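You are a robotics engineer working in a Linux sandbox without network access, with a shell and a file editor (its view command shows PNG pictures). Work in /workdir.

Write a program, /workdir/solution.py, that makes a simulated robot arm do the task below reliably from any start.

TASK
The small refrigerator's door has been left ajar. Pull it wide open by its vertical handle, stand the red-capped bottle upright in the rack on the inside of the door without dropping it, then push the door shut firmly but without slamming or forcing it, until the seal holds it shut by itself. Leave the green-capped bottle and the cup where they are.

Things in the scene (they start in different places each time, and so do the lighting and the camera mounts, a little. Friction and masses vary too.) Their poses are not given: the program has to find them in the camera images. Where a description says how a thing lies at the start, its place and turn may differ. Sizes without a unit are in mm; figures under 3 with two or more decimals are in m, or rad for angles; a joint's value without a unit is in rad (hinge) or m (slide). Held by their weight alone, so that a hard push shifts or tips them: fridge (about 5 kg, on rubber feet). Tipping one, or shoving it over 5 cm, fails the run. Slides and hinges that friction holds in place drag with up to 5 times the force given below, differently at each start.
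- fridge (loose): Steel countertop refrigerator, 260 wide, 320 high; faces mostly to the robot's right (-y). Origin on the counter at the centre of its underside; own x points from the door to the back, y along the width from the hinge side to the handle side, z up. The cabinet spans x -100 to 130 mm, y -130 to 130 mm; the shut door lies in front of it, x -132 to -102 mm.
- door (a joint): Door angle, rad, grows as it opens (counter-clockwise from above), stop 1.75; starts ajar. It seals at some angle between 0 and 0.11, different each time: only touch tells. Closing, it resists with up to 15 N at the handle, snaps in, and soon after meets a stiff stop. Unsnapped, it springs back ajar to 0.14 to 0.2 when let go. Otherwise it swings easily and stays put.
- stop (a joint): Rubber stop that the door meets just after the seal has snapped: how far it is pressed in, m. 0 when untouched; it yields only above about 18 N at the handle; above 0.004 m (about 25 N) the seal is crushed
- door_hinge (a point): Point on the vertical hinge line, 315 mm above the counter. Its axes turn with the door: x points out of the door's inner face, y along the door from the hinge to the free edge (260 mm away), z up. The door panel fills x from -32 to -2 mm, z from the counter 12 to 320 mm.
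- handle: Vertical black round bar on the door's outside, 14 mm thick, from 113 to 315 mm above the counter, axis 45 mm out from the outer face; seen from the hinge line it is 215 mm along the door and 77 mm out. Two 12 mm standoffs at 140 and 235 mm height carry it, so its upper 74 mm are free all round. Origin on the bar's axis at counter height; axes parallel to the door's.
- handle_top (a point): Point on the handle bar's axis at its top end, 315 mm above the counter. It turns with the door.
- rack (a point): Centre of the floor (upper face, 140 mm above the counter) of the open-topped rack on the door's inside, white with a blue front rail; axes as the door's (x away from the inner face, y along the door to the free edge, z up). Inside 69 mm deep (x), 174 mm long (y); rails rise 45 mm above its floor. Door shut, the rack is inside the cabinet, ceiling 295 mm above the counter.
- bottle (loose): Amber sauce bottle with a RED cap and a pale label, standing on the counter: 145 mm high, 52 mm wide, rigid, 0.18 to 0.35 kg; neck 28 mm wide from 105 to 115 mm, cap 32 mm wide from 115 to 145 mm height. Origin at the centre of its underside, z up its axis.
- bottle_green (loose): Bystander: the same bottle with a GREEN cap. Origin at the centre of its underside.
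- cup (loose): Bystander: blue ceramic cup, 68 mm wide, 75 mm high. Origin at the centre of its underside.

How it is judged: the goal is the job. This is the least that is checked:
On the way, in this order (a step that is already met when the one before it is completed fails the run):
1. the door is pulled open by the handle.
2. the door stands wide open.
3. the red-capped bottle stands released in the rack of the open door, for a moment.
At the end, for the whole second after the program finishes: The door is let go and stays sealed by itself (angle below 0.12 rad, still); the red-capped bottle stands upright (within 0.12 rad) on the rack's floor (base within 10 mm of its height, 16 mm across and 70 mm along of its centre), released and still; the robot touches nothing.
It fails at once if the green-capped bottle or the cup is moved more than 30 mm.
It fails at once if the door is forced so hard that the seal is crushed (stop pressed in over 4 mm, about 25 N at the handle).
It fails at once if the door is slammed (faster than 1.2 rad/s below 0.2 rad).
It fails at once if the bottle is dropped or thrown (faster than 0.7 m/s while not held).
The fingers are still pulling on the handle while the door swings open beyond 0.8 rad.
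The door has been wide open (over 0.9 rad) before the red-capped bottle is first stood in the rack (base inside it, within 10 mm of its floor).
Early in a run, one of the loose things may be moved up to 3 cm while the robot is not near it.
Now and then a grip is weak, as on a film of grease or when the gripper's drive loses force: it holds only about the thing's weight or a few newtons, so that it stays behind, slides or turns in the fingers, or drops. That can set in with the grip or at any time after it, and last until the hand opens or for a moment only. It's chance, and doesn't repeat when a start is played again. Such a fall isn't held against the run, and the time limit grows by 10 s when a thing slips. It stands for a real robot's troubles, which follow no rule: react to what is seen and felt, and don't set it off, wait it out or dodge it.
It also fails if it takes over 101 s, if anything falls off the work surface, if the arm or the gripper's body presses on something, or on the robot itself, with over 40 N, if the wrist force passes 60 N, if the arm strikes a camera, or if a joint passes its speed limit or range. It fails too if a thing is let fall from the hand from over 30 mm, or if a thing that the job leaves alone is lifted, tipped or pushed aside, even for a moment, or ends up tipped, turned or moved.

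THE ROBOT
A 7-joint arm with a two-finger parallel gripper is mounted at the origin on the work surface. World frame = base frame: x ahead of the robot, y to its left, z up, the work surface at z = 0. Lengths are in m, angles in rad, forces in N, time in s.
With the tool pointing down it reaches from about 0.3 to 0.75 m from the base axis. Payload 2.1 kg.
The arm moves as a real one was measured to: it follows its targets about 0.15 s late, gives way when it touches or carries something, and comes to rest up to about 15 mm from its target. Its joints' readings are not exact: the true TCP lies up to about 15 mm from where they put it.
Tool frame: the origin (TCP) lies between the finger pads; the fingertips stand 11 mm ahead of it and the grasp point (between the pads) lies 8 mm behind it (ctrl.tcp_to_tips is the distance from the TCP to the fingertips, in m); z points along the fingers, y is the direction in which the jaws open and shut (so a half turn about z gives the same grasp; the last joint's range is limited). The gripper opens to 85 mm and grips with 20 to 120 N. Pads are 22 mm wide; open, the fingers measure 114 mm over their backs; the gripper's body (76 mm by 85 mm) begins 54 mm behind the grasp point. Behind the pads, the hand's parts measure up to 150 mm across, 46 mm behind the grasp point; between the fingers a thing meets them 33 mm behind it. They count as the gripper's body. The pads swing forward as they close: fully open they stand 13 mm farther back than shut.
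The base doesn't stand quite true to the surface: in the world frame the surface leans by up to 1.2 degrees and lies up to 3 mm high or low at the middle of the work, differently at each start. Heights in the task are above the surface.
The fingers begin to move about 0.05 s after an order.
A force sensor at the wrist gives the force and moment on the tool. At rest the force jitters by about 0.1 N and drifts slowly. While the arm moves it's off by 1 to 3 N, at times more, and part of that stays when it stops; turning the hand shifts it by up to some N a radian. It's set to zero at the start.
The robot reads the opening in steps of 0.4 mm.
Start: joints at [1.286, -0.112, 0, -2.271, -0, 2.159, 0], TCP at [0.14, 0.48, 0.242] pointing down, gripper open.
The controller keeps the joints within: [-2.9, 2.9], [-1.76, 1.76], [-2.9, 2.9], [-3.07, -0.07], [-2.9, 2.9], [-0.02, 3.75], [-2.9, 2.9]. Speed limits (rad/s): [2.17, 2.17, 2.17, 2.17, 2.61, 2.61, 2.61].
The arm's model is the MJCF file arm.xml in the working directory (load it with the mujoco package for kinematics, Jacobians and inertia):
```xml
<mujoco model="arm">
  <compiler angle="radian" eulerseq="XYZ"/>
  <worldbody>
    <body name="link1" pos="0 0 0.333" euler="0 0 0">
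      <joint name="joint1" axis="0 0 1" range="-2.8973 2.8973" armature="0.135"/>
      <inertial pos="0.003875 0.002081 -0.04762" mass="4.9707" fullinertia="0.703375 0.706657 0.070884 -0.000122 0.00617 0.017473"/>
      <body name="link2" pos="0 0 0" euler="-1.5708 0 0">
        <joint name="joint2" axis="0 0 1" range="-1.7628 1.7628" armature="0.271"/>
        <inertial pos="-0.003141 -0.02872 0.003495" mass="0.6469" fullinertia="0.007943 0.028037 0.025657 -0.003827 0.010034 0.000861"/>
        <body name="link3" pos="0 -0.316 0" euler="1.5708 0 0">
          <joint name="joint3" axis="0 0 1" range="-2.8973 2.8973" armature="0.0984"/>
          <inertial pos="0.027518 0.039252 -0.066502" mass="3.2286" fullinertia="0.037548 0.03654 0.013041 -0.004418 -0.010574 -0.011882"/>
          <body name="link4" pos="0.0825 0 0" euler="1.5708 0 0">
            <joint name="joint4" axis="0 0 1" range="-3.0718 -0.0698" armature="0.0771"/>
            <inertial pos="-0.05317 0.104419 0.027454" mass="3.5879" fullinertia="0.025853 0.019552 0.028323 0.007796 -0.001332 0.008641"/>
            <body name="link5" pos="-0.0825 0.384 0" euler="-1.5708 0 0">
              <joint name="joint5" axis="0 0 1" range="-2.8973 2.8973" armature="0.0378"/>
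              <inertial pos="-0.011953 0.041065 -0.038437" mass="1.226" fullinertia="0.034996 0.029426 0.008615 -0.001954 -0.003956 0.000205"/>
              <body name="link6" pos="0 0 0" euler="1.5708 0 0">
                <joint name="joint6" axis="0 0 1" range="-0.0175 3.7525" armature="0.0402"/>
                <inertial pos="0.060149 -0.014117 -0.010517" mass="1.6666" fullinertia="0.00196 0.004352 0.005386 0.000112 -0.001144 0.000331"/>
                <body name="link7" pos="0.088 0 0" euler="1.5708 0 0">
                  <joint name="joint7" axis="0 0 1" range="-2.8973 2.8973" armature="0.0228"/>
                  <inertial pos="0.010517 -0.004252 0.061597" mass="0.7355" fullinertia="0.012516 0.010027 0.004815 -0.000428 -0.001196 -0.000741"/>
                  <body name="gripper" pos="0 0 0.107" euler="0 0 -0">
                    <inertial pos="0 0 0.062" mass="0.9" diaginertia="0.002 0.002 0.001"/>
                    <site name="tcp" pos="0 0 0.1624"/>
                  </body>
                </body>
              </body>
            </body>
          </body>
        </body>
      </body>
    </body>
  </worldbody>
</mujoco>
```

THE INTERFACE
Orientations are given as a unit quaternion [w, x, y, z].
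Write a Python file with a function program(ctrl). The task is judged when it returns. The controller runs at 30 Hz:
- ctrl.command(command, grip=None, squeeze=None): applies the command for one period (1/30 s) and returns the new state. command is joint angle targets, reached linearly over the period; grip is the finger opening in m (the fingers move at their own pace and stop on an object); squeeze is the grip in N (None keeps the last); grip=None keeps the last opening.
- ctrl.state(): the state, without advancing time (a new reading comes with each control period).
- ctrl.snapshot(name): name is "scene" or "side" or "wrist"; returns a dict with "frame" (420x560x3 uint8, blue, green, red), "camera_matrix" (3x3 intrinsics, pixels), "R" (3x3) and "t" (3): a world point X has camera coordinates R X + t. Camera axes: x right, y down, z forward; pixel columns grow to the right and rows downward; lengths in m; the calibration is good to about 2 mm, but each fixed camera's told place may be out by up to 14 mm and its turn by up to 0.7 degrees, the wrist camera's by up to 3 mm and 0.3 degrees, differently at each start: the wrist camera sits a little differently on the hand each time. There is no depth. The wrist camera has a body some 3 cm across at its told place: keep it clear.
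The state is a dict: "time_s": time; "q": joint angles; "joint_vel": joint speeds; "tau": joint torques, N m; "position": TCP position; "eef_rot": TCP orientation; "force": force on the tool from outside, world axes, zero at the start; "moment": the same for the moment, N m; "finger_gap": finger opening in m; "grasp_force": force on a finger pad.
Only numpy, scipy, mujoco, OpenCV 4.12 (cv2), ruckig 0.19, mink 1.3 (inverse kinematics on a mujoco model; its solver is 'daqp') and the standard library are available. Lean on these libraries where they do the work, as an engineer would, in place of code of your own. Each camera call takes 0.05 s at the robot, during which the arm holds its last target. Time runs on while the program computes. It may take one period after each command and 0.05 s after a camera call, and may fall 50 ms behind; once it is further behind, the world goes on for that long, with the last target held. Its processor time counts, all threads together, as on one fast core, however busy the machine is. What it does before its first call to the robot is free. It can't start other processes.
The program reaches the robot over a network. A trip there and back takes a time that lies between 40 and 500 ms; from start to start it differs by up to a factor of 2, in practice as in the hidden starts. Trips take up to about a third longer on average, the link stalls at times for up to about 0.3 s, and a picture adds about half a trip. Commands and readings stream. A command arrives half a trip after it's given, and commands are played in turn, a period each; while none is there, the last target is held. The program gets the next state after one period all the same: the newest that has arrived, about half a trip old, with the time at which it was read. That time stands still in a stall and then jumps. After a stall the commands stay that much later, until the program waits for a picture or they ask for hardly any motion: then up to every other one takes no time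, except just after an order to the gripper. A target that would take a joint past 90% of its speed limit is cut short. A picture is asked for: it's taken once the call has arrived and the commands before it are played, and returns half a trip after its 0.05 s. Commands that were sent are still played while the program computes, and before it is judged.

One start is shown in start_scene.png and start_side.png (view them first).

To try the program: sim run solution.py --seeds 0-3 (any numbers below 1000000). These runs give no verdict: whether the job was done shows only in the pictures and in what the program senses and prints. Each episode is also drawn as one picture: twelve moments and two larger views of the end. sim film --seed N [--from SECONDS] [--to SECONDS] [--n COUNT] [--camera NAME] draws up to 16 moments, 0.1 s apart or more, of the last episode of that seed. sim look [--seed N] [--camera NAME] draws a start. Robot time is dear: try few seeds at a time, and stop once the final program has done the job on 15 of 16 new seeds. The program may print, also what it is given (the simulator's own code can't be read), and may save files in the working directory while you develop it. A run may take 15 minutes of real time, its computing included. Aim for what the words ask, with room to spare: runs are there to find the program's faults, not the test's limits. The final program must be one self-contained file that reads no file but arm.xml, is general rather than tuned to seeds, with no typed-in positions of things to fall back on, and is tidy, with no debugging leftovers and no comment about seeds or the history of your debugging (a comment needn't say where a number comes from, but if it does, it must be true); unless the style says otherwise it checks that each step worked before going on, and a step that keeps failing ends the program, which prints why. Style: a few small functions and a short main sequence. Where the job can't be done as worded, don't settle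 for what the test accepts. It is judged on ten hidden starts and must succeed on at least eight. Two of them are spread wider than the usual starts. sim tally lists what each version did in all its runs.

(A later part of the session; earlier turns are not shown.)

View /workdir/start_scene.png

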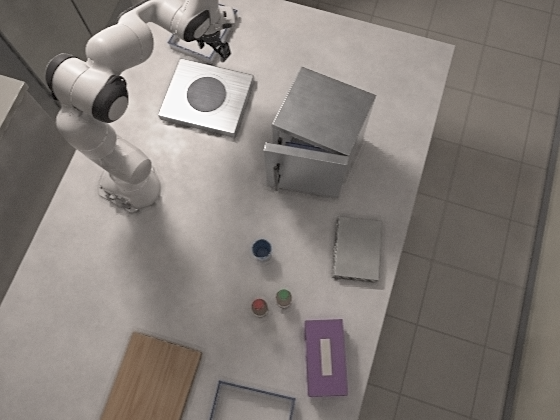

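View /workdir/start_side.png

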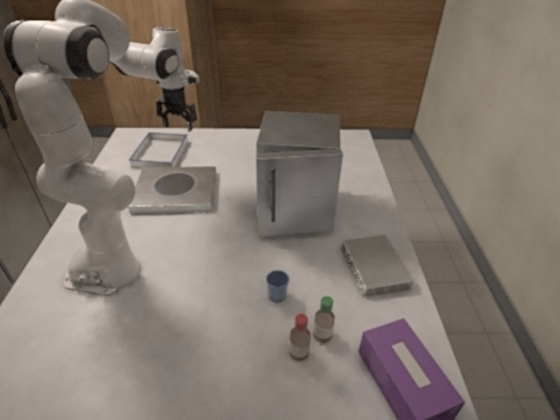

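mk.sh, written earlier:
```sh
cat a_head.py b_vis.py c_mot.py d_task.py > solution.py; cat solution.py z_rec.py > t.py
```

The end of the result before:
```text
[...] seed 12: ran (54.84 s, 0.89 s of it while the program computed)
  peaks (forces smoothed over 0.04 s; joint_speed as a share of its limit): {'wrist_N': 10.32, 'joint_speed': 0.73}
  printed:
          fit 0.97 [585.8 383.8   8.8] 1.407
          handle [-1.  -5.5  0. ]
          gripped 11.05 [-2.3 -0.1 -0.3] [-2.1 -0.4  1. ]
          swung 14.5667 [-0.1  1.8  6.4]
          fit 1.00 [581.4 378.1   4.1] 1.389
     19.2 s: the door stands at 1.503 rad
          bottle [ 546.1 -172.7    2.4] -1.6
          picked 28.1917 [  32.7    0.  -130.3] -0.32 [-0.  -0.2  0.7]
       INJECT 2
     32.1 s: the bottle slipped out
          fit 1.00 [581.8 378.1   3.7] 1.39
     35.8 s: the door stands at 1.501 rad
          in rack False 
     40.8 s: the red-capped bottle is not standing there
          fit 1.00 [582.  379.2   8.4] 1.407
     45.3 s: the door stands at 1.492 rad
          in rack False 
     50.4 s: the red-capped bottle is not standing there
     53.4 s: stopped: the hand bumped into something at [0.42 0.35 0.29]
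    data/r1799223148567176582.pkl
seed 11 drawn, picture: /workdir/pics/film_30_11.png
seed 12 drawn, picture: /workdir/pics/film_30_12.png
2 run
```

```bash
cd /workdir; sim film --seed 10 --from 38.4 --to 41 --n 8 --camera side; python -c "
exec(open('dev.py').read())
ims=[]
for k in (-3,-2,-1):
    L=load(k); i=[j for j,s in enumerate(L['shots']) if s[0]=='scene'][2]
    ims.append(np.hstack([s[1]['frame'] for s in L['shots'][i-1:i+2]]))
cv2.imwrite('pics/m.png',np.vstack(ims))"
```

View /workdir/pics/m.png

```text
picture: /workdir/pics/part_1_10.png
```

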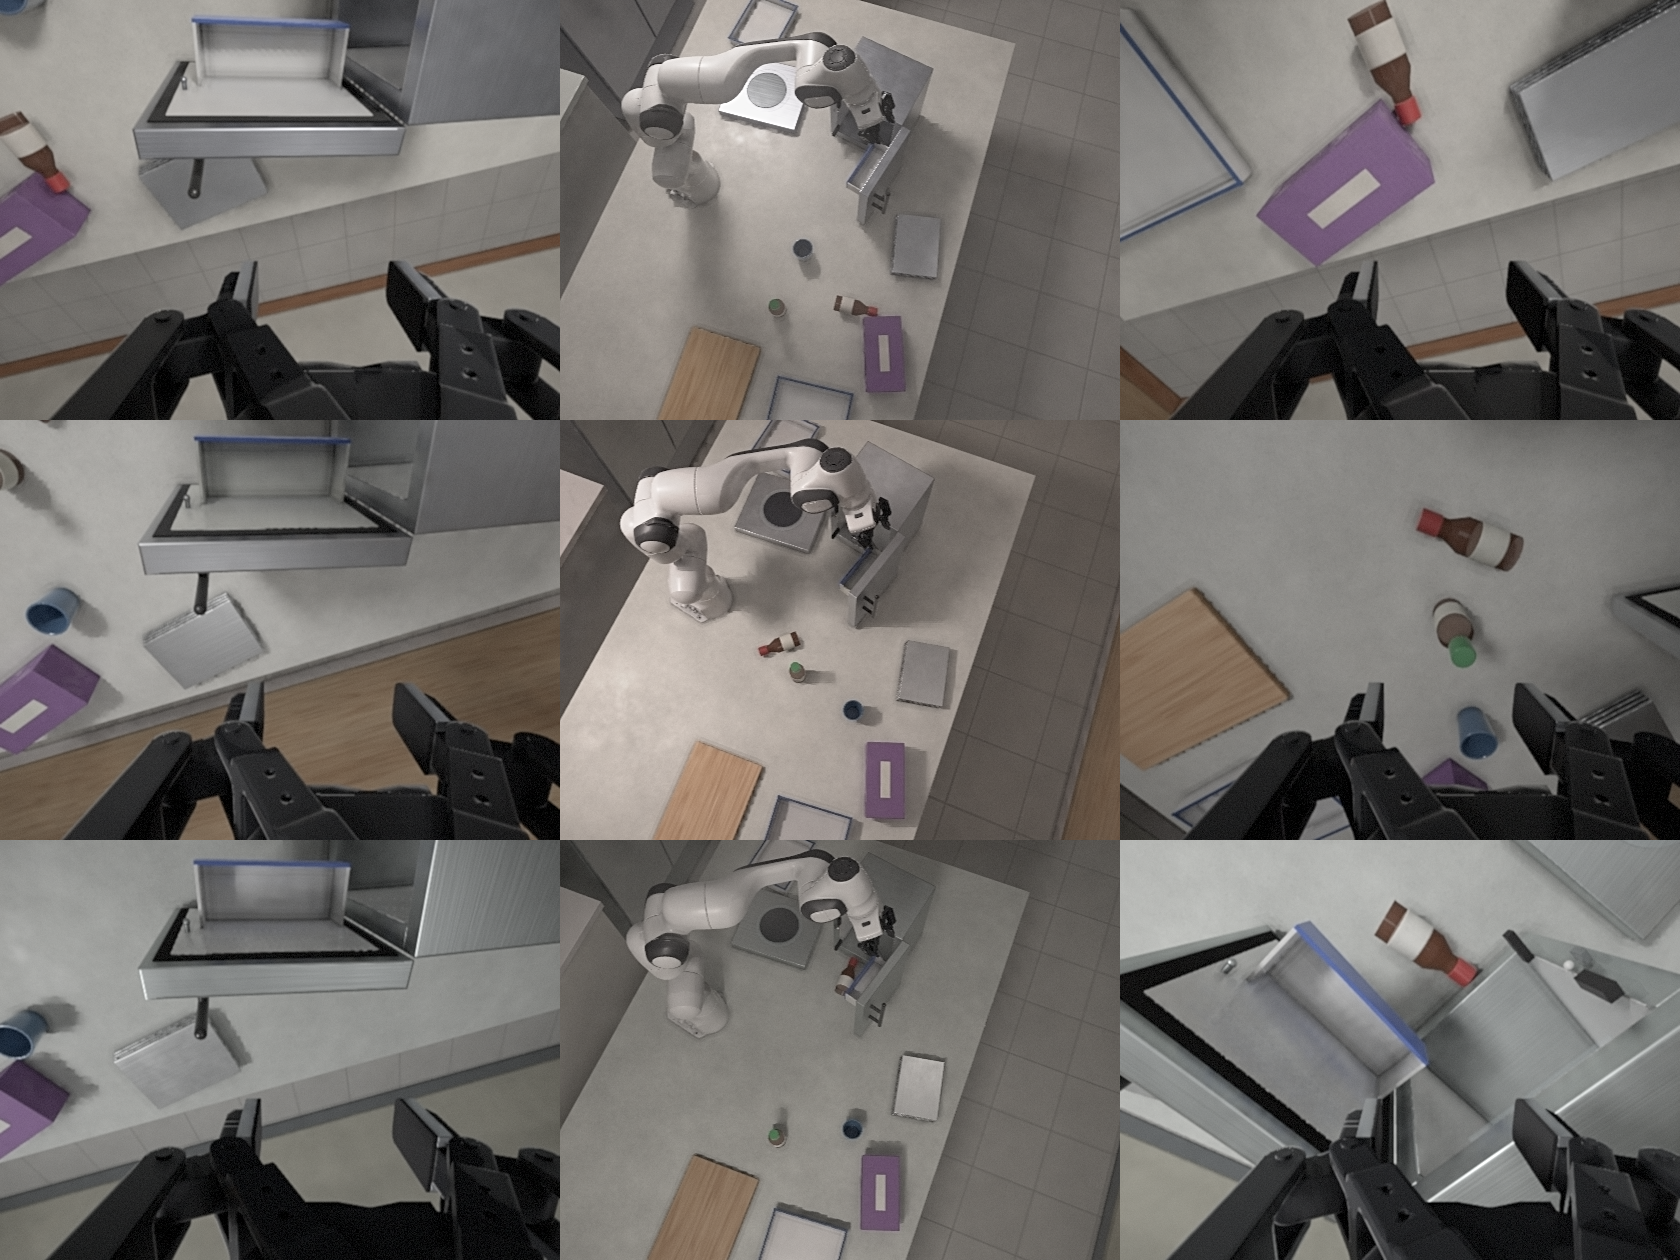

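```bash
cd /workdir; python - <<'E'
exec(open('dev.py').read())
ims=[]
for k in range(-11,0):
    L=load(k); sc=[V(s[1],'scene') for s in L['shots'] if s[0]=='scene'][:2]
    f=[Fridge(*m[3][1:]) for m in L['marks'] if m[0]=='survey']; b=[m[3] for m in L['marks'] if m[0]=='cap'][0]
    c=search_fridge(sc[0],np.array([.6,.25,0]),0.25,(np.pi/2-.6,np.pi/2+.6),(.1,.7))
    print(k,'fridge',(f[0].hinge-c.hinge)[:2].round(3),'red d %.3f'%np.linalg.norm((b-f[1].hinge)[:2]),[(locate_cap(sc[1],n)-locate_cap(sc[0],n))[:2].round(3) for n in ('red','green')],(b-locate_cap(sc[1],'red'))[:2].round(3))
    ims.append(cv2.resize(cv2.merge([cv2.cvtColor(s.frame,6) for s in (sc[0],sc[0],sc[1])])[60:360,190:400],None,fx=1.6,fy=1.6))
ims.append(0*ims[0])
cv2.imwrite('pics/m.png',np.vstack([np.hstack(ims[:6]),np.hstack(ims[6:])]))
E
```

View /workdir/pics/m.png

```text
-11 fridge [-0.006 -0.002] red d 0.621 [array([0., 0.]), array([0., 0.])] [ 0.    -0.006]
-10 fridge [ 0.02  -0.031] red d 0.286 [array([0.009, 0.027]), array([0., 0.])] [ 0.011 -0.029]
-9 fridge [0.021 0.004] red d 0.434 [array([0., 0.]), array([0., 0.])] [ 0.025 -0.011]
-8 fridge [ 0.04  -0.008] red d 0.332 [array([-0.002, -0.001]), array([0., 0.])] [0.009 0.002]
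-7 fridge [ 0.026 -0.018] red d 0.501 [array([0.022, 0.009]), array([0., 0.])] [ 0.02  -0.019]
-6 fridge [-0.007 -0.021] red d 0.514 [array([0., 0.]), array([-0.001,  0.002])] [-0.003 -0.016]
-5 fridge [0.007 0.005] red d 0.355 [array([0., 0.]), array([0.002, 0.001])] [ 0.012 -0.02 ]
-4 fridge [0.011 0.024] red d 0.700 [array([ 0.001, -0.001]), array([0.001, 0.001])] [-0.019  0.003]
-3 fridge [ 0.004 -0.023] red d 0.560 [array([-0.014,  0.011]), array([0.002, 0.   ])] [-0.001 -0.027]
-2 fridge [ 0.039 -0.004] red d 0.750 [array([0., 0.]), array([0., 0.])] [ 0.021 -0.   ]
-1 fridge [0.026 0.026] red d 0.552 [array([0., 0.]), array([0., 0.])] [-0.004  0.001]
```

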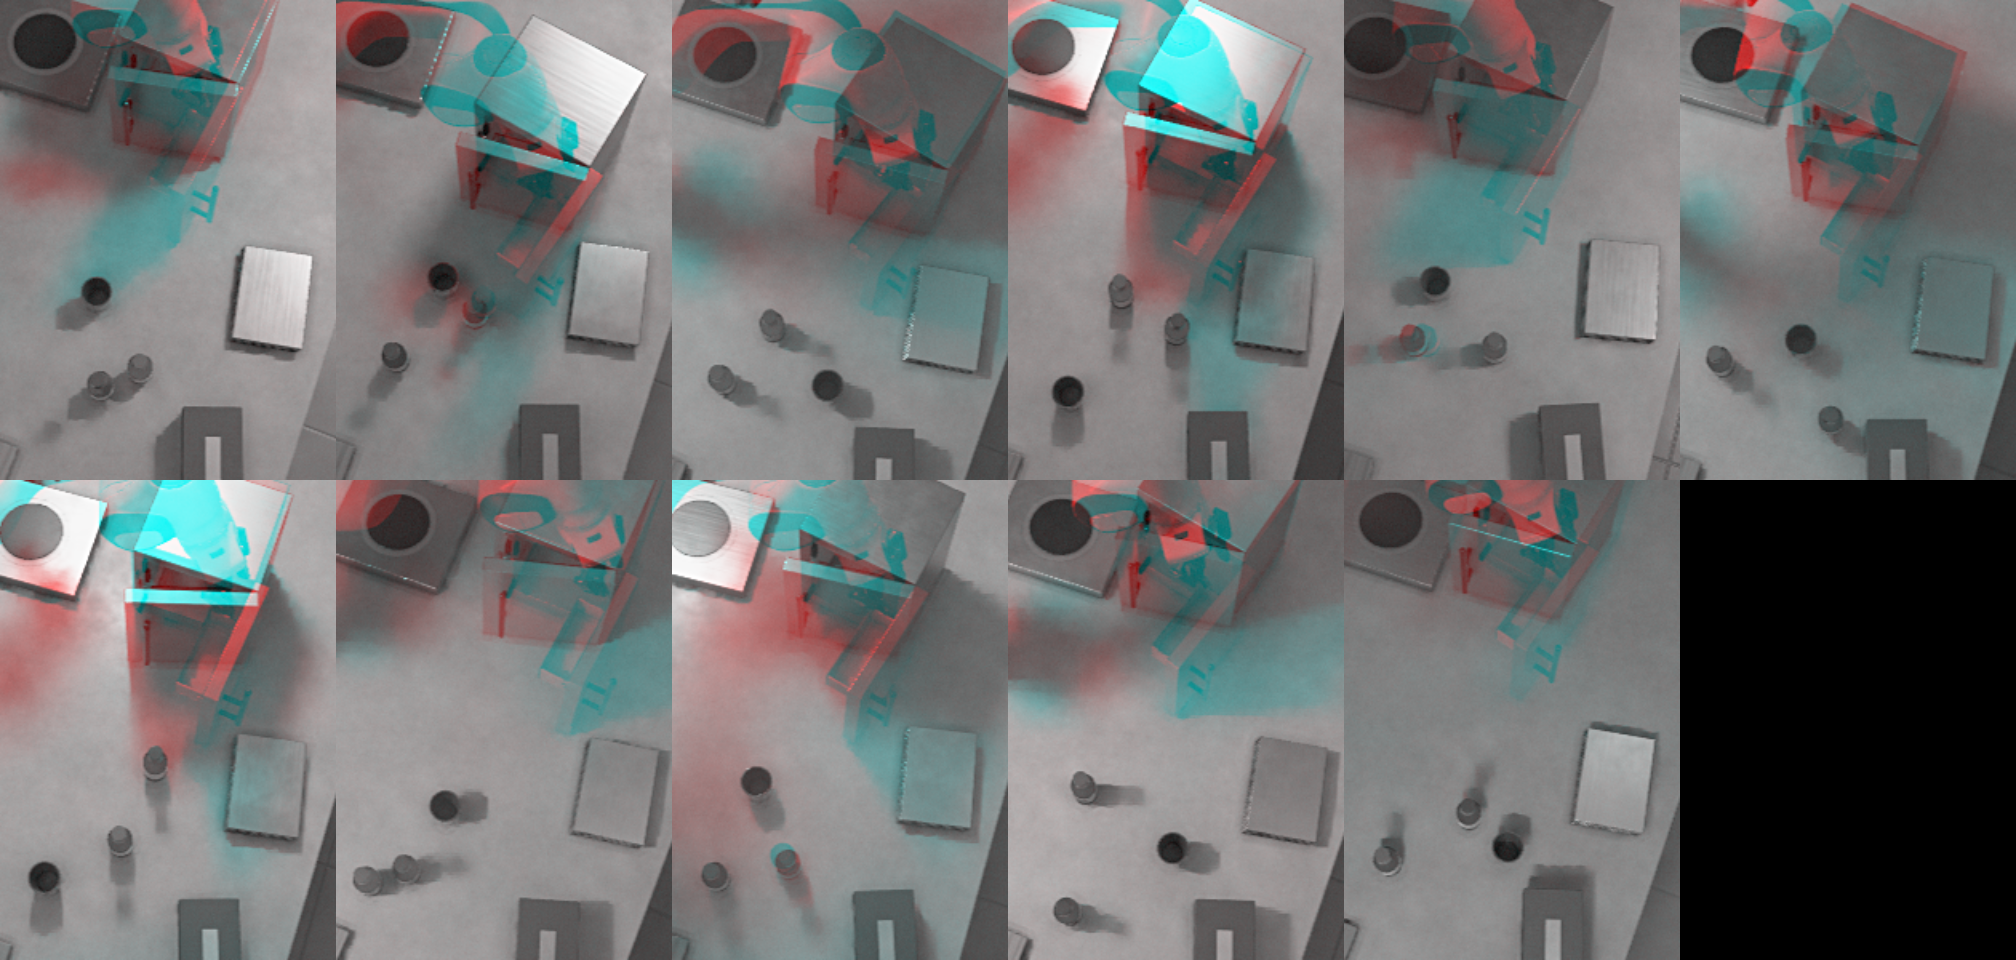

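```bash
cd /workdir; python - <<'E'
s=open('d_task.py').read()
s=s.replace('''    pose[3:5] += 0.25 * target[:2] / np.linalg.norm(target[:2])  # tilting outward adds reach
''','''    radius = np.linalg.norm(target[:2])
    pose[3:5] += (0.25 + 2 * max(radius - 0.64, 0)) * target[:2] / radius  # tilting outward adds reach
''')
s=s.replace('''def work_door(arm, fridge, angle, push_limit=None):
    """One try at swinging the door, and pressing it home if asked; ends with a look at the result."""
    try:
        grasp_handle(arm, fridge)
        swing(arm, fridge, angle)
''','''def work_door(arm, fridge, angles, push_limit=None):
    """One try at swinging the door through angles and, if asked, pressing it home; then a look at it."""
    try:
        grasp_handle(arm, fridge)
        for angle in angles:
            swing(arm, fridge, angle)
''')
s=s.replace('''        work_door(arm, fridge, goal)
''','''        # A door that drifted on after a slip is taken back, so that it is the hand that pulls it wide.
        work_door(arm, fridge, [HALF_OPEN, goal] if fridge.angle > HALF_OPEN else [goal])
''').replace("work_door(arm, fridge, min(fridge.angle, 0.2), limit)","work_door(arm, fridge, [AJAR] if fridge.angle > AJAR else [], limit)")
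s=s.replace('''    posts += [(fridge.on_door(RACK +''','''    posts += [(fridge.on_cabinet(point), 0.005) for point in outline_pieces(CABINET)[:, 4]]
    posts += [(fridge.on_door(RACK +''').replace("clear of the door and the other bottle","clear of the fridge and the other bottle")
a=s.index("def pick_bottle"); b=s.index("def carry")
s=s[:a]+'''def hover_over_bottle(arm, fridge):
    """Find the red-capped bottle and bring the open hand just above it. Returns its foot and the yaw."""
    ground, scene = fridge.hinge[2], View(arm.ctrl, "scene")
    foot = locate_cap(scene, "red", ground)
    to_green = locate_cap(scene, "green", ground) - foot
    arm.step(grip=0.06)
    arm.move(hand_pose(foot + ABOVE_ALL * UP, heading(foot), LEAN))
    foot = locate_cap(arm.look(), "red", ground)
    yaw = grasp_yaw(foot + CAP_GRIP * UP, fridge, foot + to_green)
    arm.move(hand_pose(foot + 0.36 * UP, yaw, LEAN))
    return foot, yaw


def holds_firmly(arm):
    """Lift a little, and see that the cap keeps its place between the fingers."""
    if lost_bottle(arm) or arm.state["grasp_force"] < BOTTLE_SQUEEZE / 2:
        return False
    before, gripped_at = cap_pixel(View(arm.ctrl, "wrist"), "red"), arm.pose
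    arm.move(raised(gripped_at, 0.018), 0.06, trim=True)
    shift = np.linalg.norm(cap_pixel(arm.look(), "red") - before)
    if shift < 7 and arm.state["grasp_force"] > BOTTLE_SQUEEZE / 2:
        return True
    if not lost_bottle(arm):
        lower_until_touch(arm, gripped_at)
    return False


def pick_bottle(arm, fridge):
    """Lift the bottle by its cap. Returns the grasp point's offset from its foot, in the hand's axes."""
    foot, yaw = hover_over_bottle(arm, fridge)
    for _ in range(3):
        arm.move(hand_pose(foot + 0.195 * UP, yaw, LEAN), 0.18)
        foot = measure_bottle(arm.look(), fridge.hinge[2])
        arm.approach(hand_pose(foot + CAP_GRIP * UP, yaw, LEAN))
        hold = (arm.point - foot) @ hand_axes(arm.pose)
        arm.fingers(0.0, BOTTLE_SQUEEZE)
        if holds_firmly(arm):
            return hold * [1, 0, 1]  # the jaws centre it sideways
        report(arm, "the grip on the cap does not hold")
        arm.fingers(0.06)
    raise Failure("the bottle cannot be lifted")


'''+s[b:]
s=s.replace('''bring the open hand just above it''','''bring the open hand over it''').replace("arm.fingers(0.0, 60)","arm.fingers(0.0, HANDLE_SQUEEZE)")
open('d_task.py','w').write(s)
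s=open('b_vis.py').read()
a=s.index("def locate_cap"); b=s.index("def measure_bottle")
s=s[:a]+'''def cap_pixel(view, colour):
    outline = cap_outline(view, colour)
    return (outline.min(axis=0) + outline.max(axis=0)) / 2


def locate_cap(view, colour, ground):
    """Roughly where the foot is of a bottle that stands at height `ground`."""
    middle = (CAP_BOTTOM + CAP_TOP) / 2
    return view.lift(cap_pixel(view, colour), ground + middle) - middle * UP


'''+s[b:]
open('b_vis.py','w').write(s)
s=open('a_head.py').read()
s=s.replace("WIDE_OPEN, LEAST_OPEN, SEALED = 1.5, 1.1, 0.125  # door angles","WIDE_OPEN, LEAST_OPEN, HALF_OPEN, AJAR, SEALED = 1.5, 1.1, 0.65, 0.2, 0.125  # door angles\nHANDLE_SQUEEZE, BOTTLE_SQUEEZE = 60.0, 80.0")
open('a_head.py','w').write(s)
s=open('z_rec.py').read()
s=s.replace("_prog=program","_wrap('cap_pixel',lambda a,r:a[0].eye[2]<.27 and print('      cap px',r))\n_prog=program")
open('z_rec.py','w').write(s)
E
sh mk.sh; sed -i "s/grasp_force=50./grasp_force=70./; s/^S.View=.*/S.View=lambda c,n:n; S.cap_pixel=lambda v,c:np.zeros(2)/" mock.py; python mock.py 200
(cat t.py; echo "INJ=[(1,66,0.045,12),(3,23,0.036,24),(5,215,0.045,14)]"; cat inj.py) > t1.py; sim run t1.py --seeds 13
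```

```bash
cd /workdir; for s in $(seq 100 129); do sim look --seed $s --camera scene; done > looks.txt; python - <<'E'
exec(open('dev.py').read())
d=pickle.load(open(sorted(glob.glob('data/p*.pkl'))[0],'rb'))['scene']; ims=[]
for l in open('looks.txt'):
    v=V(dict(d,frame=cv2.imread(l.split()[-1])),'scene')
    f=search_fridge(v,np.array([.6,.25,0]),0.25,(np.pi/2-.6,np.pi/2+.6),(.1,.7)); im=draw(v,f,1)
    for c in ('red','green'): cv2.circle(im,tuple(cap_pixel(v,c).astype(int)),12,(0,0,255) if c=='red' else (0,255,0),1)
    print(f.hinge[:2],round(f.yaw-1.571,2),round(f.angle,2),[round(float(cv2.blur(tint(v,c),(5,5)).max()),2) for c in ('red','green')])
    ims.append(im[10:340,195:405])
cv2.imwrite('pics/m.png',np.vstack([np.hstack(ims[k:k+10]) for k in (0,10,20)]))
E
```

View /workdir/pics/m.png

```text
0 [-0.86 -1.04 -0.   -2.96 -0.46  1.43 -2.76] [ 1.29  0.68  0.   -0.89  0.46  2.88  2.45] [0.93 0.93 0.02 1.1  0.45 0.77 1.9 ]
seed 13: ran (85.79 s, 1.07 s of it while the program computed)
  peaks (forces smoothed over 0.04 s; joint_speed as a share of its limit): {'wrist_N': 7.2, 'joint_speed': 0.73}
  printed:
          fit 1.00 [704.9 187.5   7.8] 1.419
          handle [-5.5 -4.   0. ]
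          gripped 11.025 [-0.6  0.9 -0.7] [-0.2  0.6  0.4]
       INJECT 1
     12.8 s: the handle slipped out
          fit 1.00 [700.7 188.1   9. ] 1.427
     17.9 s: the door stands at 0.792 rad
          handle [-1.5 -4.5  0. ]
          gripped 25.2 [-0.9  1.7 -8.8] [-0.2  1.2  1.1]
          swung 26.4083 [-1.9 -1.8 -1.5]
          swung 28.9667 [-0.9  1.4 -3.7]
          fit 1.00 [697.3 185.7   7.2] 1.415
     33.6 s: the door stands at 1.484 rad
          bottle [ 574.  -256.9    0.8] -6.4
          cap px [342.5 302.5]
       INJECT 3
          cap px [337. 259.]
          touch 45.55 [  7.7  -3.  -19.5] [1.4 0.4 5.8]
     45.5 s: the grip on the cap does not hold
          bottle [ 573.3 -256.     1.7] -5.5
          cap px [341.5 297. ]
          cap px [341.5 294.5]
          picked 52.1417 [  34.1    0.  -130.1] -0.33 [ 0.6  0.5 -3. ]
          rack [ 35. 122. 140.]
          touch 63.4083 [ 2.  -0.5 -5.4] [-1.8  0.4  5.9]
          fit 1.00 [697.5 186.1   7.1] 1.422
     66.3 s: the door stands at 1.487 rad
          bottle [641.9  70.6 147.5] 0.4
          in rack True [ 25.9 124.7 140. ]
     66.3 s: the bottle stands in the rack
          handle [-1.  -2.5  0. ]
          gripped 73.6167 [-1.4  2.1 -1.8] [ 0.7  1.  -1.6]
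          swung 77.05 [-3.5 -1.5  3.3]
     79.6 s: the seal snapped in at 8.3 N
       INJECT 5
          fit 0.98 [705.2 186.6   7.1] 1.418
     84.0 s: the door stands at 0.075 rad
     84.0 s: done: the door is sealed with the bottle inside
    data/r1799223350812667837.pkl
seed 13 drawn, picture: /workdir/pics/film_31_13.png
1 run
```

```text
[0.7   0.166] -0.25 0.31 [0.41, 0.21]
[0.644 0.29 ] -0.15 0.28 [0.41, 0.22]
[0.576 0.294] -0.15 0.34 [0.4, 0.24]
[0.572 0.314] -0.01 0.24 [0.38, 0.21]
[0.592 0.362] -0.18 0.31 [0.41, 0.22]
[0.624 0.306] -0.08 0.31 [0.38, 0.18]
[0.604 0.278] -0.08 0.31 [0.35, 0.2]
[0.548 0.294] -0.01 0.34 [0.39, 0.21]
[0.676 0.258] -0.18 0.24 [0.41, 0.22]
[0.552 0.426] -0.15 0.31 [0.42, 0.18]
[0.624 0.234] -0.08 0.31 [0.45, 0.24]
[0.596 0.378] -0.08 0.28 [0.43, 0.23]
[0.588 0.322] -0.22 0.24 [0.39, 0.21]
[0.708 0.166] -0.18 0.34 [0.43, 0.21]
[0.62  0.178] -0.04 0.31 [0.37, 0.22]
[0.64 0.19] -0.04 0.34 [0.43, 0.21]
[0.612 0.37 ] -0.04 0.34 [0.4, 0.19]
[0.6   0.202] -0.15 0.24 [0.32, 0.2]
[0.632 0.39 ] -0.22 0.34 [0.39, 0.2]
[0.68 0.21] -0.22 0.38 [0.44, 0.24]
[0.564 0.398] -0.04 0.38 [0.43, 0.2]
[0.556 0.366] -0.11 0.24 [0.43, 0.24]
[0.648 0.254] -0.18 0.28 [0.41, 0.2]
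[0.664 0.146] -0.15 0.24 [0.46, 0.2]
[0.636 0.378] -0.04 0.24 [0.4, 0.25]
[0.584 0.282] -0.18 0.34 [0.34, 0.16]
[0.532 0.438] 0.03 0.34 [0.38, 0.18]
[0.672 0.21 ] -0.01 0.34 [0.37, 0.19]
[0.636 0.298] -0.11 0.24 [0.4, 0.23]
[0.64 0.19] -0.01 0.31 [0.43, 0.22]
```

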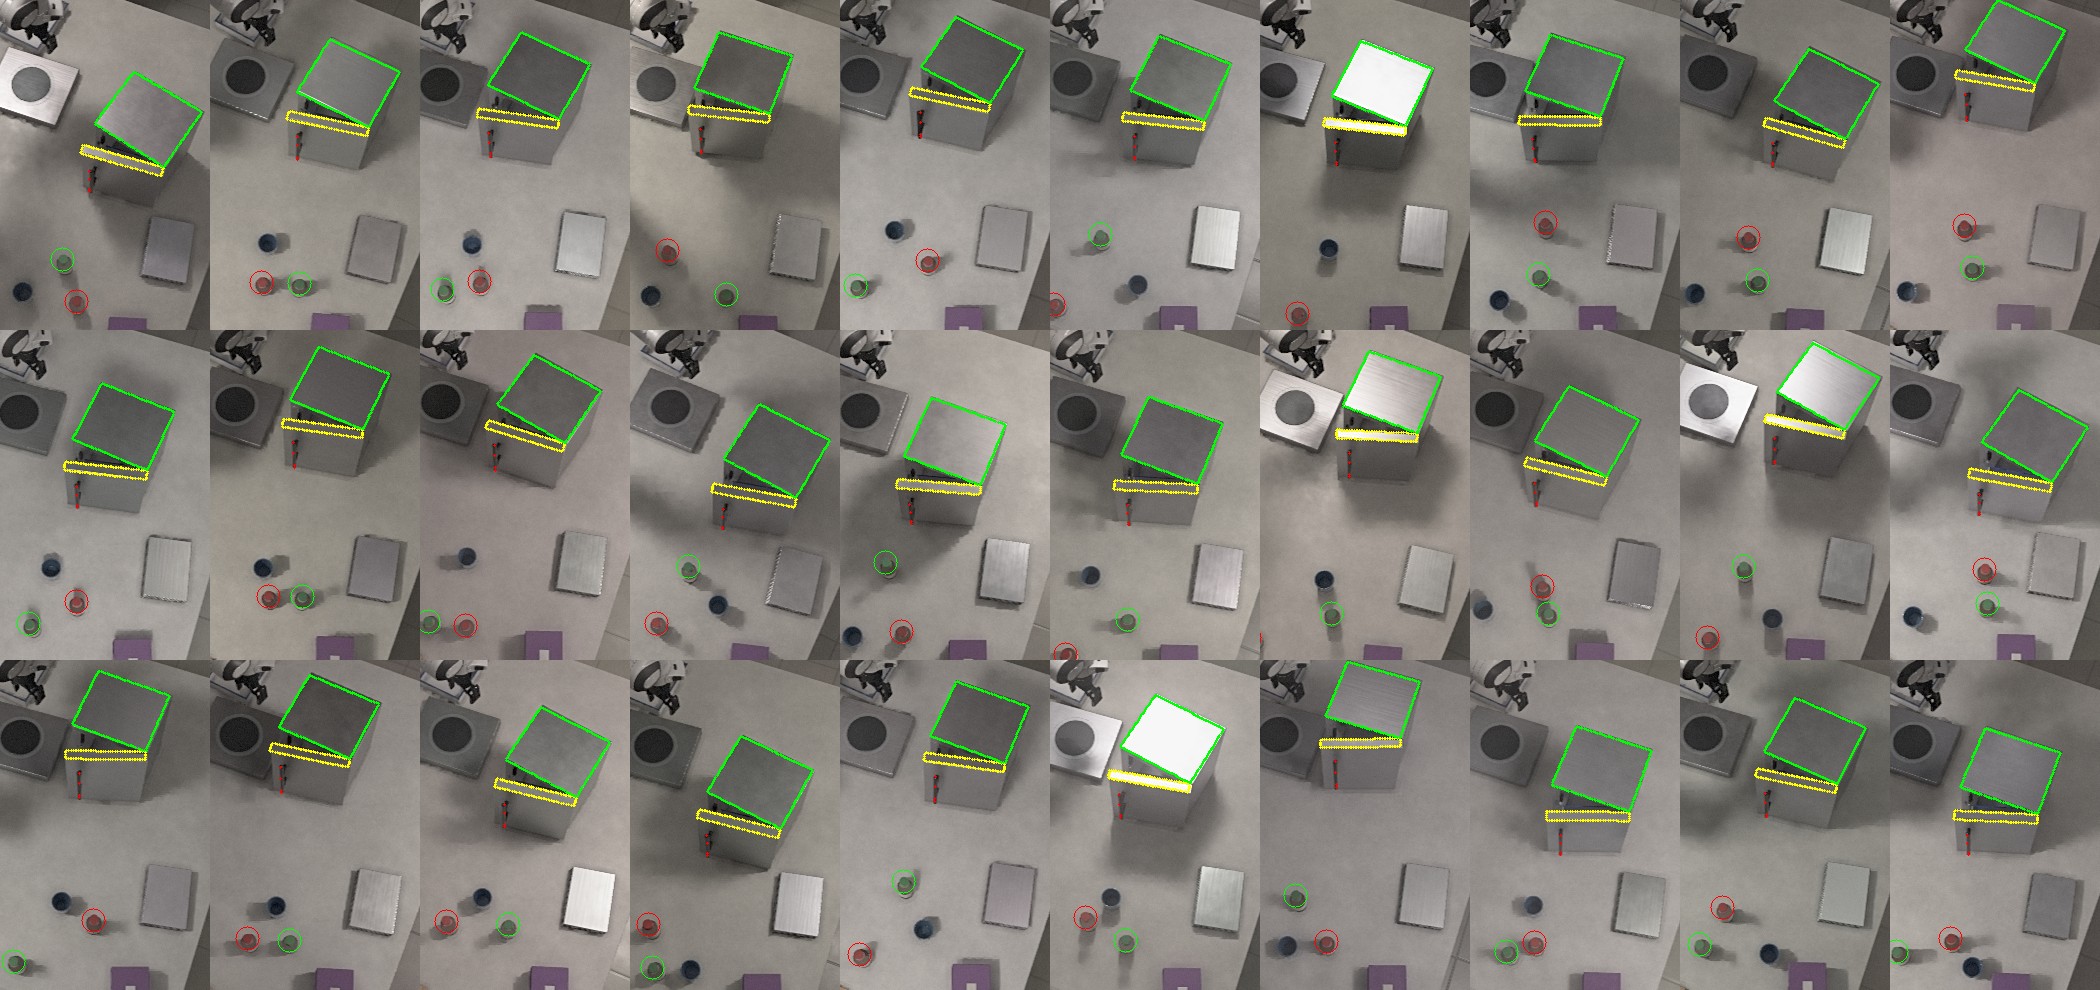

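```bash
cd /workdir; python - <<'E'
exec(open('dev.py').read())
L=load(-1); m=[m for m in L['marks'] if m[0]=='handle'][1]; i=m[1]
mo=mujoco.MjModel.from_xml_path('arm.xml'); d=mujoco.MjData(mo)
for q,g,s in L['steps'][i:i+110:3]:
    d.qpos=q; mujoco.mj_kinematics(mo,d); print(round(s['time_s'],2),d.site_xpos[0].round(4),s['position'].round(4),s['force'].round(1),g,s['finger_gap'])
E
```

```text
21.01 [ 0.5746 -0.0037  0.3731] [ 0.5789 -0.0049  0.3694] [ 0.4 -0.3  0.1] None 0.050141
21.11 [ 0.5738 -0.0033  0.3734] [ 0.5789 -0.005   0.3694] [ 0.2 -0.1  0.2] None 0.050141
21.21 [ 0.573  -0.0031  0.3714] [ 0.5789 -0.005   0.3694] [ 0.6 -0.1  0. ] None 0.050141
21.3 [ 0.572  -0.0033  0.3656] [ 0.5789 -0.005   0.3694] [ 0.2 -0.   0.1] None 0.050141
21.4 [ 0.5711 -0.0036  0.3575] [ 0.5786 -0.005   0.3693] [ 0.2 -0.2  0.2] None 0.050141
21.51 [ 0.5702 -0.0039  0.349 ] [ 0.5781 -0.0051  0.369 ] [ 0.5 -0.2  0.3] None 0.050141
21.51 [ 0.5694 -0.0042  0.3405] [ 0.5781 -0.0051  0.369 ] [ 0.5 -0.2  0.3] None 0.050141
21.51 [ 0.5686 -0.0046  0.3321] [ 0.5781 -0.0051  0.369 ] [ 0.5 -0.2  0.3] None 0.050141
21.8 [ 0.5682 -0.005   0.3242] [ 0.5698 -0.0053  0.3534] [ 0.1  0.1 -0.7] None 0.050141
21.9 [ 0.5691 -0.0054  0.3178] [ 0.5694 -0.0053  0.3522] [ 0.1 -0.1  0.1] None 0.050141
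22.01 [ 0.57   -0.0057  0.3118] [ 0.5692 -0.0054  0.3518] [0.8 0.  1.5] None 0.050141
22.11 [ 0.571  -0.006   0.3074] [ 0.5673 -0.0057  0.3472] [ 0.8 -0.5  0.8] None 0.050141
22.21 [ 0.5725 -0.0061  0.3061] [ 0.5659 -0.0062  0.3383] [ 0.8 -0.   0.3] None 0.050141
22.31 [ 0.5742 -0.0059  0.3075] [ 0.5652 -0.0068  0.3281] [ 0.3 -0.2  0. ] None 0.050141
22.41 [ 0.5758 -0.0057  0.3103] [ 0.5656 -0.0073  0.3199] [ 0.3  0.2 -0. ] None 0.050141
22.51 [ 0.5773 -0.0055  0.313 ] [ 0.5665 -0.0078  0.3138] [0.1 0.2 0.5] None 0.050141
22.61 [ 0.5785 -0.0052  0.3153] [ 0.5673 -0.0082  0.3088] [ 0.2 -0.1 -0.1] None 0.050141
22.69 [ 0.5796 -0.005   0.3172] [ 0.5682 -0.0084  0.3059] [ 0.5  0.2 -0.8] None 0.050141
22.8 [ 0.5804 -0.0048  0.3184] [ 0.5699 -0.0085  0.3049] [ 0.2  0.3 -0.4] None 0.050141
22.9 [ 0.5808 -0.0047  0.3183] [ 0.572  -0.0083  0.3056] [0.3 0.1 0.2] None 0.050141
23.01 [ 0.5809 -0.0047  0.3173] [ 0.574  -0.0079  0.3065] [ 0.3 -0.  -0.1] None 0.050141
23.07 [ 0.5806 -0.0047  0.3158] [ 0.5748 -0.0077  0.3073] [ 0.6  0.5 -0.7] None 0.050141
23.07 [ 0.5803 -0.0048  0.3141] [ 0.5748 -0.0077  0.3073] [ 0.6  0.5 -0.7] None 0.050141
23.3 [ 0.5798 -0.0049  0.3119] [ 0.5769 -0.0071  0.3127] [ 0.1  0.  -0.3] None 0.050141
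23.4 [ 0.5791 -0.0051  0.3092] [ 0.5775 -0.0069  0.3139] [ 0.1  0.  -0.1] None 0.050141
23.5 [ 0.5782 -0.0054  0.3063] [ 0.5779 -0.0067  0.3141] [-0.1 -0.   0.4] None 0.050141
23.61 [ 0.5773 -0.0056  0.3034] [ 0.578  -0.0067  0.3142] [-0.   0.1 -0.1] None 0.050141
23.71 [ 0.5764 -0.0059  0.3005] [ 0.5779 -0.0067  0.3141] [ 0.4 -0.2  0.3] None 0.050141
23.71 [ 0.5755 -0.0061  0.2976] [ 0.5779 -0.0067  0.3141] [ 0.4 -0.2  0.3] None 0.050141
23.9 [ 0.5745 -0.0064  0.2948] [ 0.5764 -0.0068  0.3109] [-0.3 -0.2  0.1] None 0.050141
24.0 [ 0.574  -0.0066  0.2927] [ 0.5752 -0.0069  0.3079] [ 0.3 -0.2  0. ] None 0.050141
24.11 [ 0.5736 -0.0068  0.2911] [ 0.5742 -0.007   0.3046] [ 0.3 -0.1 -0. ] None 0.050141
24.21 [ 0.5734 -0.007   0.2901] [ 0.5734 -0.0072  0.3016] [ 0.2  0.1 -0.2] None 0.050141
24.31 [ 0.5734 -0.0072  0.2896] [ 0.5725 -0.0073  0.2987] [0.5 0.3 0.2] None 0.050141
24.4 [ 0.5734 -0.0072  0.2896] [ 0.5717 -0.0074  0.2961] [0.3 0.3 0.4] 0.0 0.050141
24.51 [ 0.5734 -0.0072  0.2896] [ 0.5707 -0.0075  0.2932] [ 0.4 -0.4  0.3] 0.0 0.050141
24.61 [ 0.5734 -0.0072  0.2896] [ 0.5702 -0.0077  0.2912] [-0.1  0.  -0.2] 0.0 0.050141
```

```bash
cd /workdir; cat > plant.py <<'E'
import numpy as np, mujoco
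from collections import deque
from scipy.spatial.transform import Rotation
class Plant:
    def __init__(s,q,delay,kx=450,stall=None):
        s.m=mujoco.MjModel.from_xml_path('arm.xml'); s.m.opt.timestep=1/600; s.m.opt.gravity[:]=0; s.m.opt.noslip_iterations=3
        s.m.dof_frictionloss[:]=[.7,.8,.5,.7,.3,1.2,.45]; s.d=mujoco.MjData(s.m); s.d.qpos=q; s.last=np.array(q)
        s.Q=deque([np.array(q)]*delay); s.kx=np.array([kx]*3+[15]*3); s.t=0; s.P=[]; mujoco.mj_forward(s.m,s.d); s.load=0
    def state(s):
        d=s.d; return dict(time_s=s.t,q=d.qpos.copy(),joint_vel=d.qvel.copy(),position=d.site_xpos[0].copy(),eef_rot=Rotation.from_matrix(d.site_xmat[0].reshape(3,3)).as_quat(scalar_first=True),force=np.zeros(3),moment=np.zeros(3),finger_gap=.03,grasp_force=70.)
    def command(s,q,grip=None,squeeze=None):
        s.Q.append(np.array(q)); q=s.Q.popleft(); J=np.zeros((6,7)); mujoco.mj_jacSite(s.m,s.d,J[:3],J[3:],0)
        K=np.diag([40,30,50,25,35,25,10.])+J.T*s.kx@J; D=np.diag([4,6,5,5,3,2,1.])+J.T*np.array([37,37,37,2,2,2.])@J
        for k in range(20):
            s.d.qfrc_applied=K@(s.last+(q-s.last)*(k+1)/20-s.d.qpos)-D@s.d.qvel-J[2]*s.load; mujoco.mj_step(s.m,s.d)
        s.last=q; s.t+=1/30; s.P.append(s.d.site_xpos[0].copy()); return s.state()
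E
python - <<'E'
exec(open('dev.py').read()); from plant import Plant
L=load(-6); st=L['steps'][:290]
for dl in (4,5,6):
  for kx in (400,750):
    p=Plant(st[0][2]['q'],dl,kx); e=np.array([p.command(q)['q']-s['q'] for q,g,s in st]); print(dl,kx,np.median(np.abs(e),0),e[-1])
E
cat > tune.py <<'E'
import numpy as np, solution as S
from plant import Plant
for delay in (4,7,12,18):
    R=[]; rng=np.random.default_rng(0)
    for i in range(8):
        p=Plant([0.1,0.2,0,-1.7,0,1.9,0],delay); p.load=3*(i%2); a=S.Arm(p)
        g=S.hand_pose(np.array([rng.uniform(.5,.65),rng.uniform(-.1,.25),.355]),rng.uniform(-.4,0),.25)
        a.move(g+[-.1,-.15,0,0,0,0]); a.move(g); a.rest(); [a.step() for _ in range(delay)]
        t=p.t; g=g+([.012,0,-.005,0,0,0] if i%2 else [.003,.003,-.07,0,0,0]); a.approach(g); t=p.t-t
        if i%2:
            n=len(p.P); a.move(S.raised(g,-.1),.03,trim=True); P=np.array(p.P[n:]); tcp=g[:3]+.008*S.hand_axes(g)[:,2]
            e=np.abs((P-tcp)[P[:,2]<tcp[2]-.02,0]).max()
        else:
            a.rest(); [a.step() for _ in range(delay)]; e=np.linalg.norm(a.point-g[:3])
        R.append((t,e*1e3))
    R=np.array(R); print(delay,'grasp t,err',R[::2].mean(0).round(1),R[::2].max(0).round(1),'rack',R[1::2].mean(0).round(1),R[1::2].max(0).round(1))
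E
python tune.py
```

```text
4 400 [0.0065 0.0057 0.0084 0.0036 0.0071 0.004  0.0011] [-0.0072 -0.0062  0.0066  0.0037 -0.0048 -0.0052 -0.0153]
4 750 [0.0062 0.0053 0.0058 0.0061 0.007  0.0067 0.0011] [-0.0108 -0.0022  0.0061  0.0033 -0.0083 -0.0002 -0.0166]
5 400 [0.0051 0.0057 0.0078 0.0033 0.0071 0.004  0.0009] [-0.0056 -0.0064  0.0066  0.0037 -0.0023 -0.0059 -0.0075]
5 750 [0.0061 0.0056 0.0058 0.0059 0.007  0.0067 0.0011] [-0.0084 -0.0024  0.0061  0.0033 -0.0052 -0.0014 -0.0085]
6 400 [0.0046 0.0057 0.0071 0.0043 0.0067 0.004  0.0008] [-0.0046 -0.0066  0.0066  0.0037 -0.     -0.0062 -0.002 ]
6 750 [0.0053 0.0044 0.0058 0.0039 0.0069 0.0059 0.001 ] [-0.0068 -0.0026  0.0061  0.0033 -0.0024 -0.0019 -0.0026]
4 grasp t,err [3.1 1.8] [3.3 2. ] rack [1.9 1.5] [1.9 1.8]
7 grasp t,err [3.3 2.5] [3.3 3. ] rack [2.  2.3] [2.1 3.2]
12 grasp t,err [3.3 6.3] [3.3 7.7] rack [2.2 3.2] [2.4 4.4]
18 grasp t,err [3.3 5.3] [3.3 6.2] rack [2.6 3.9] [2.6 5.4]
```

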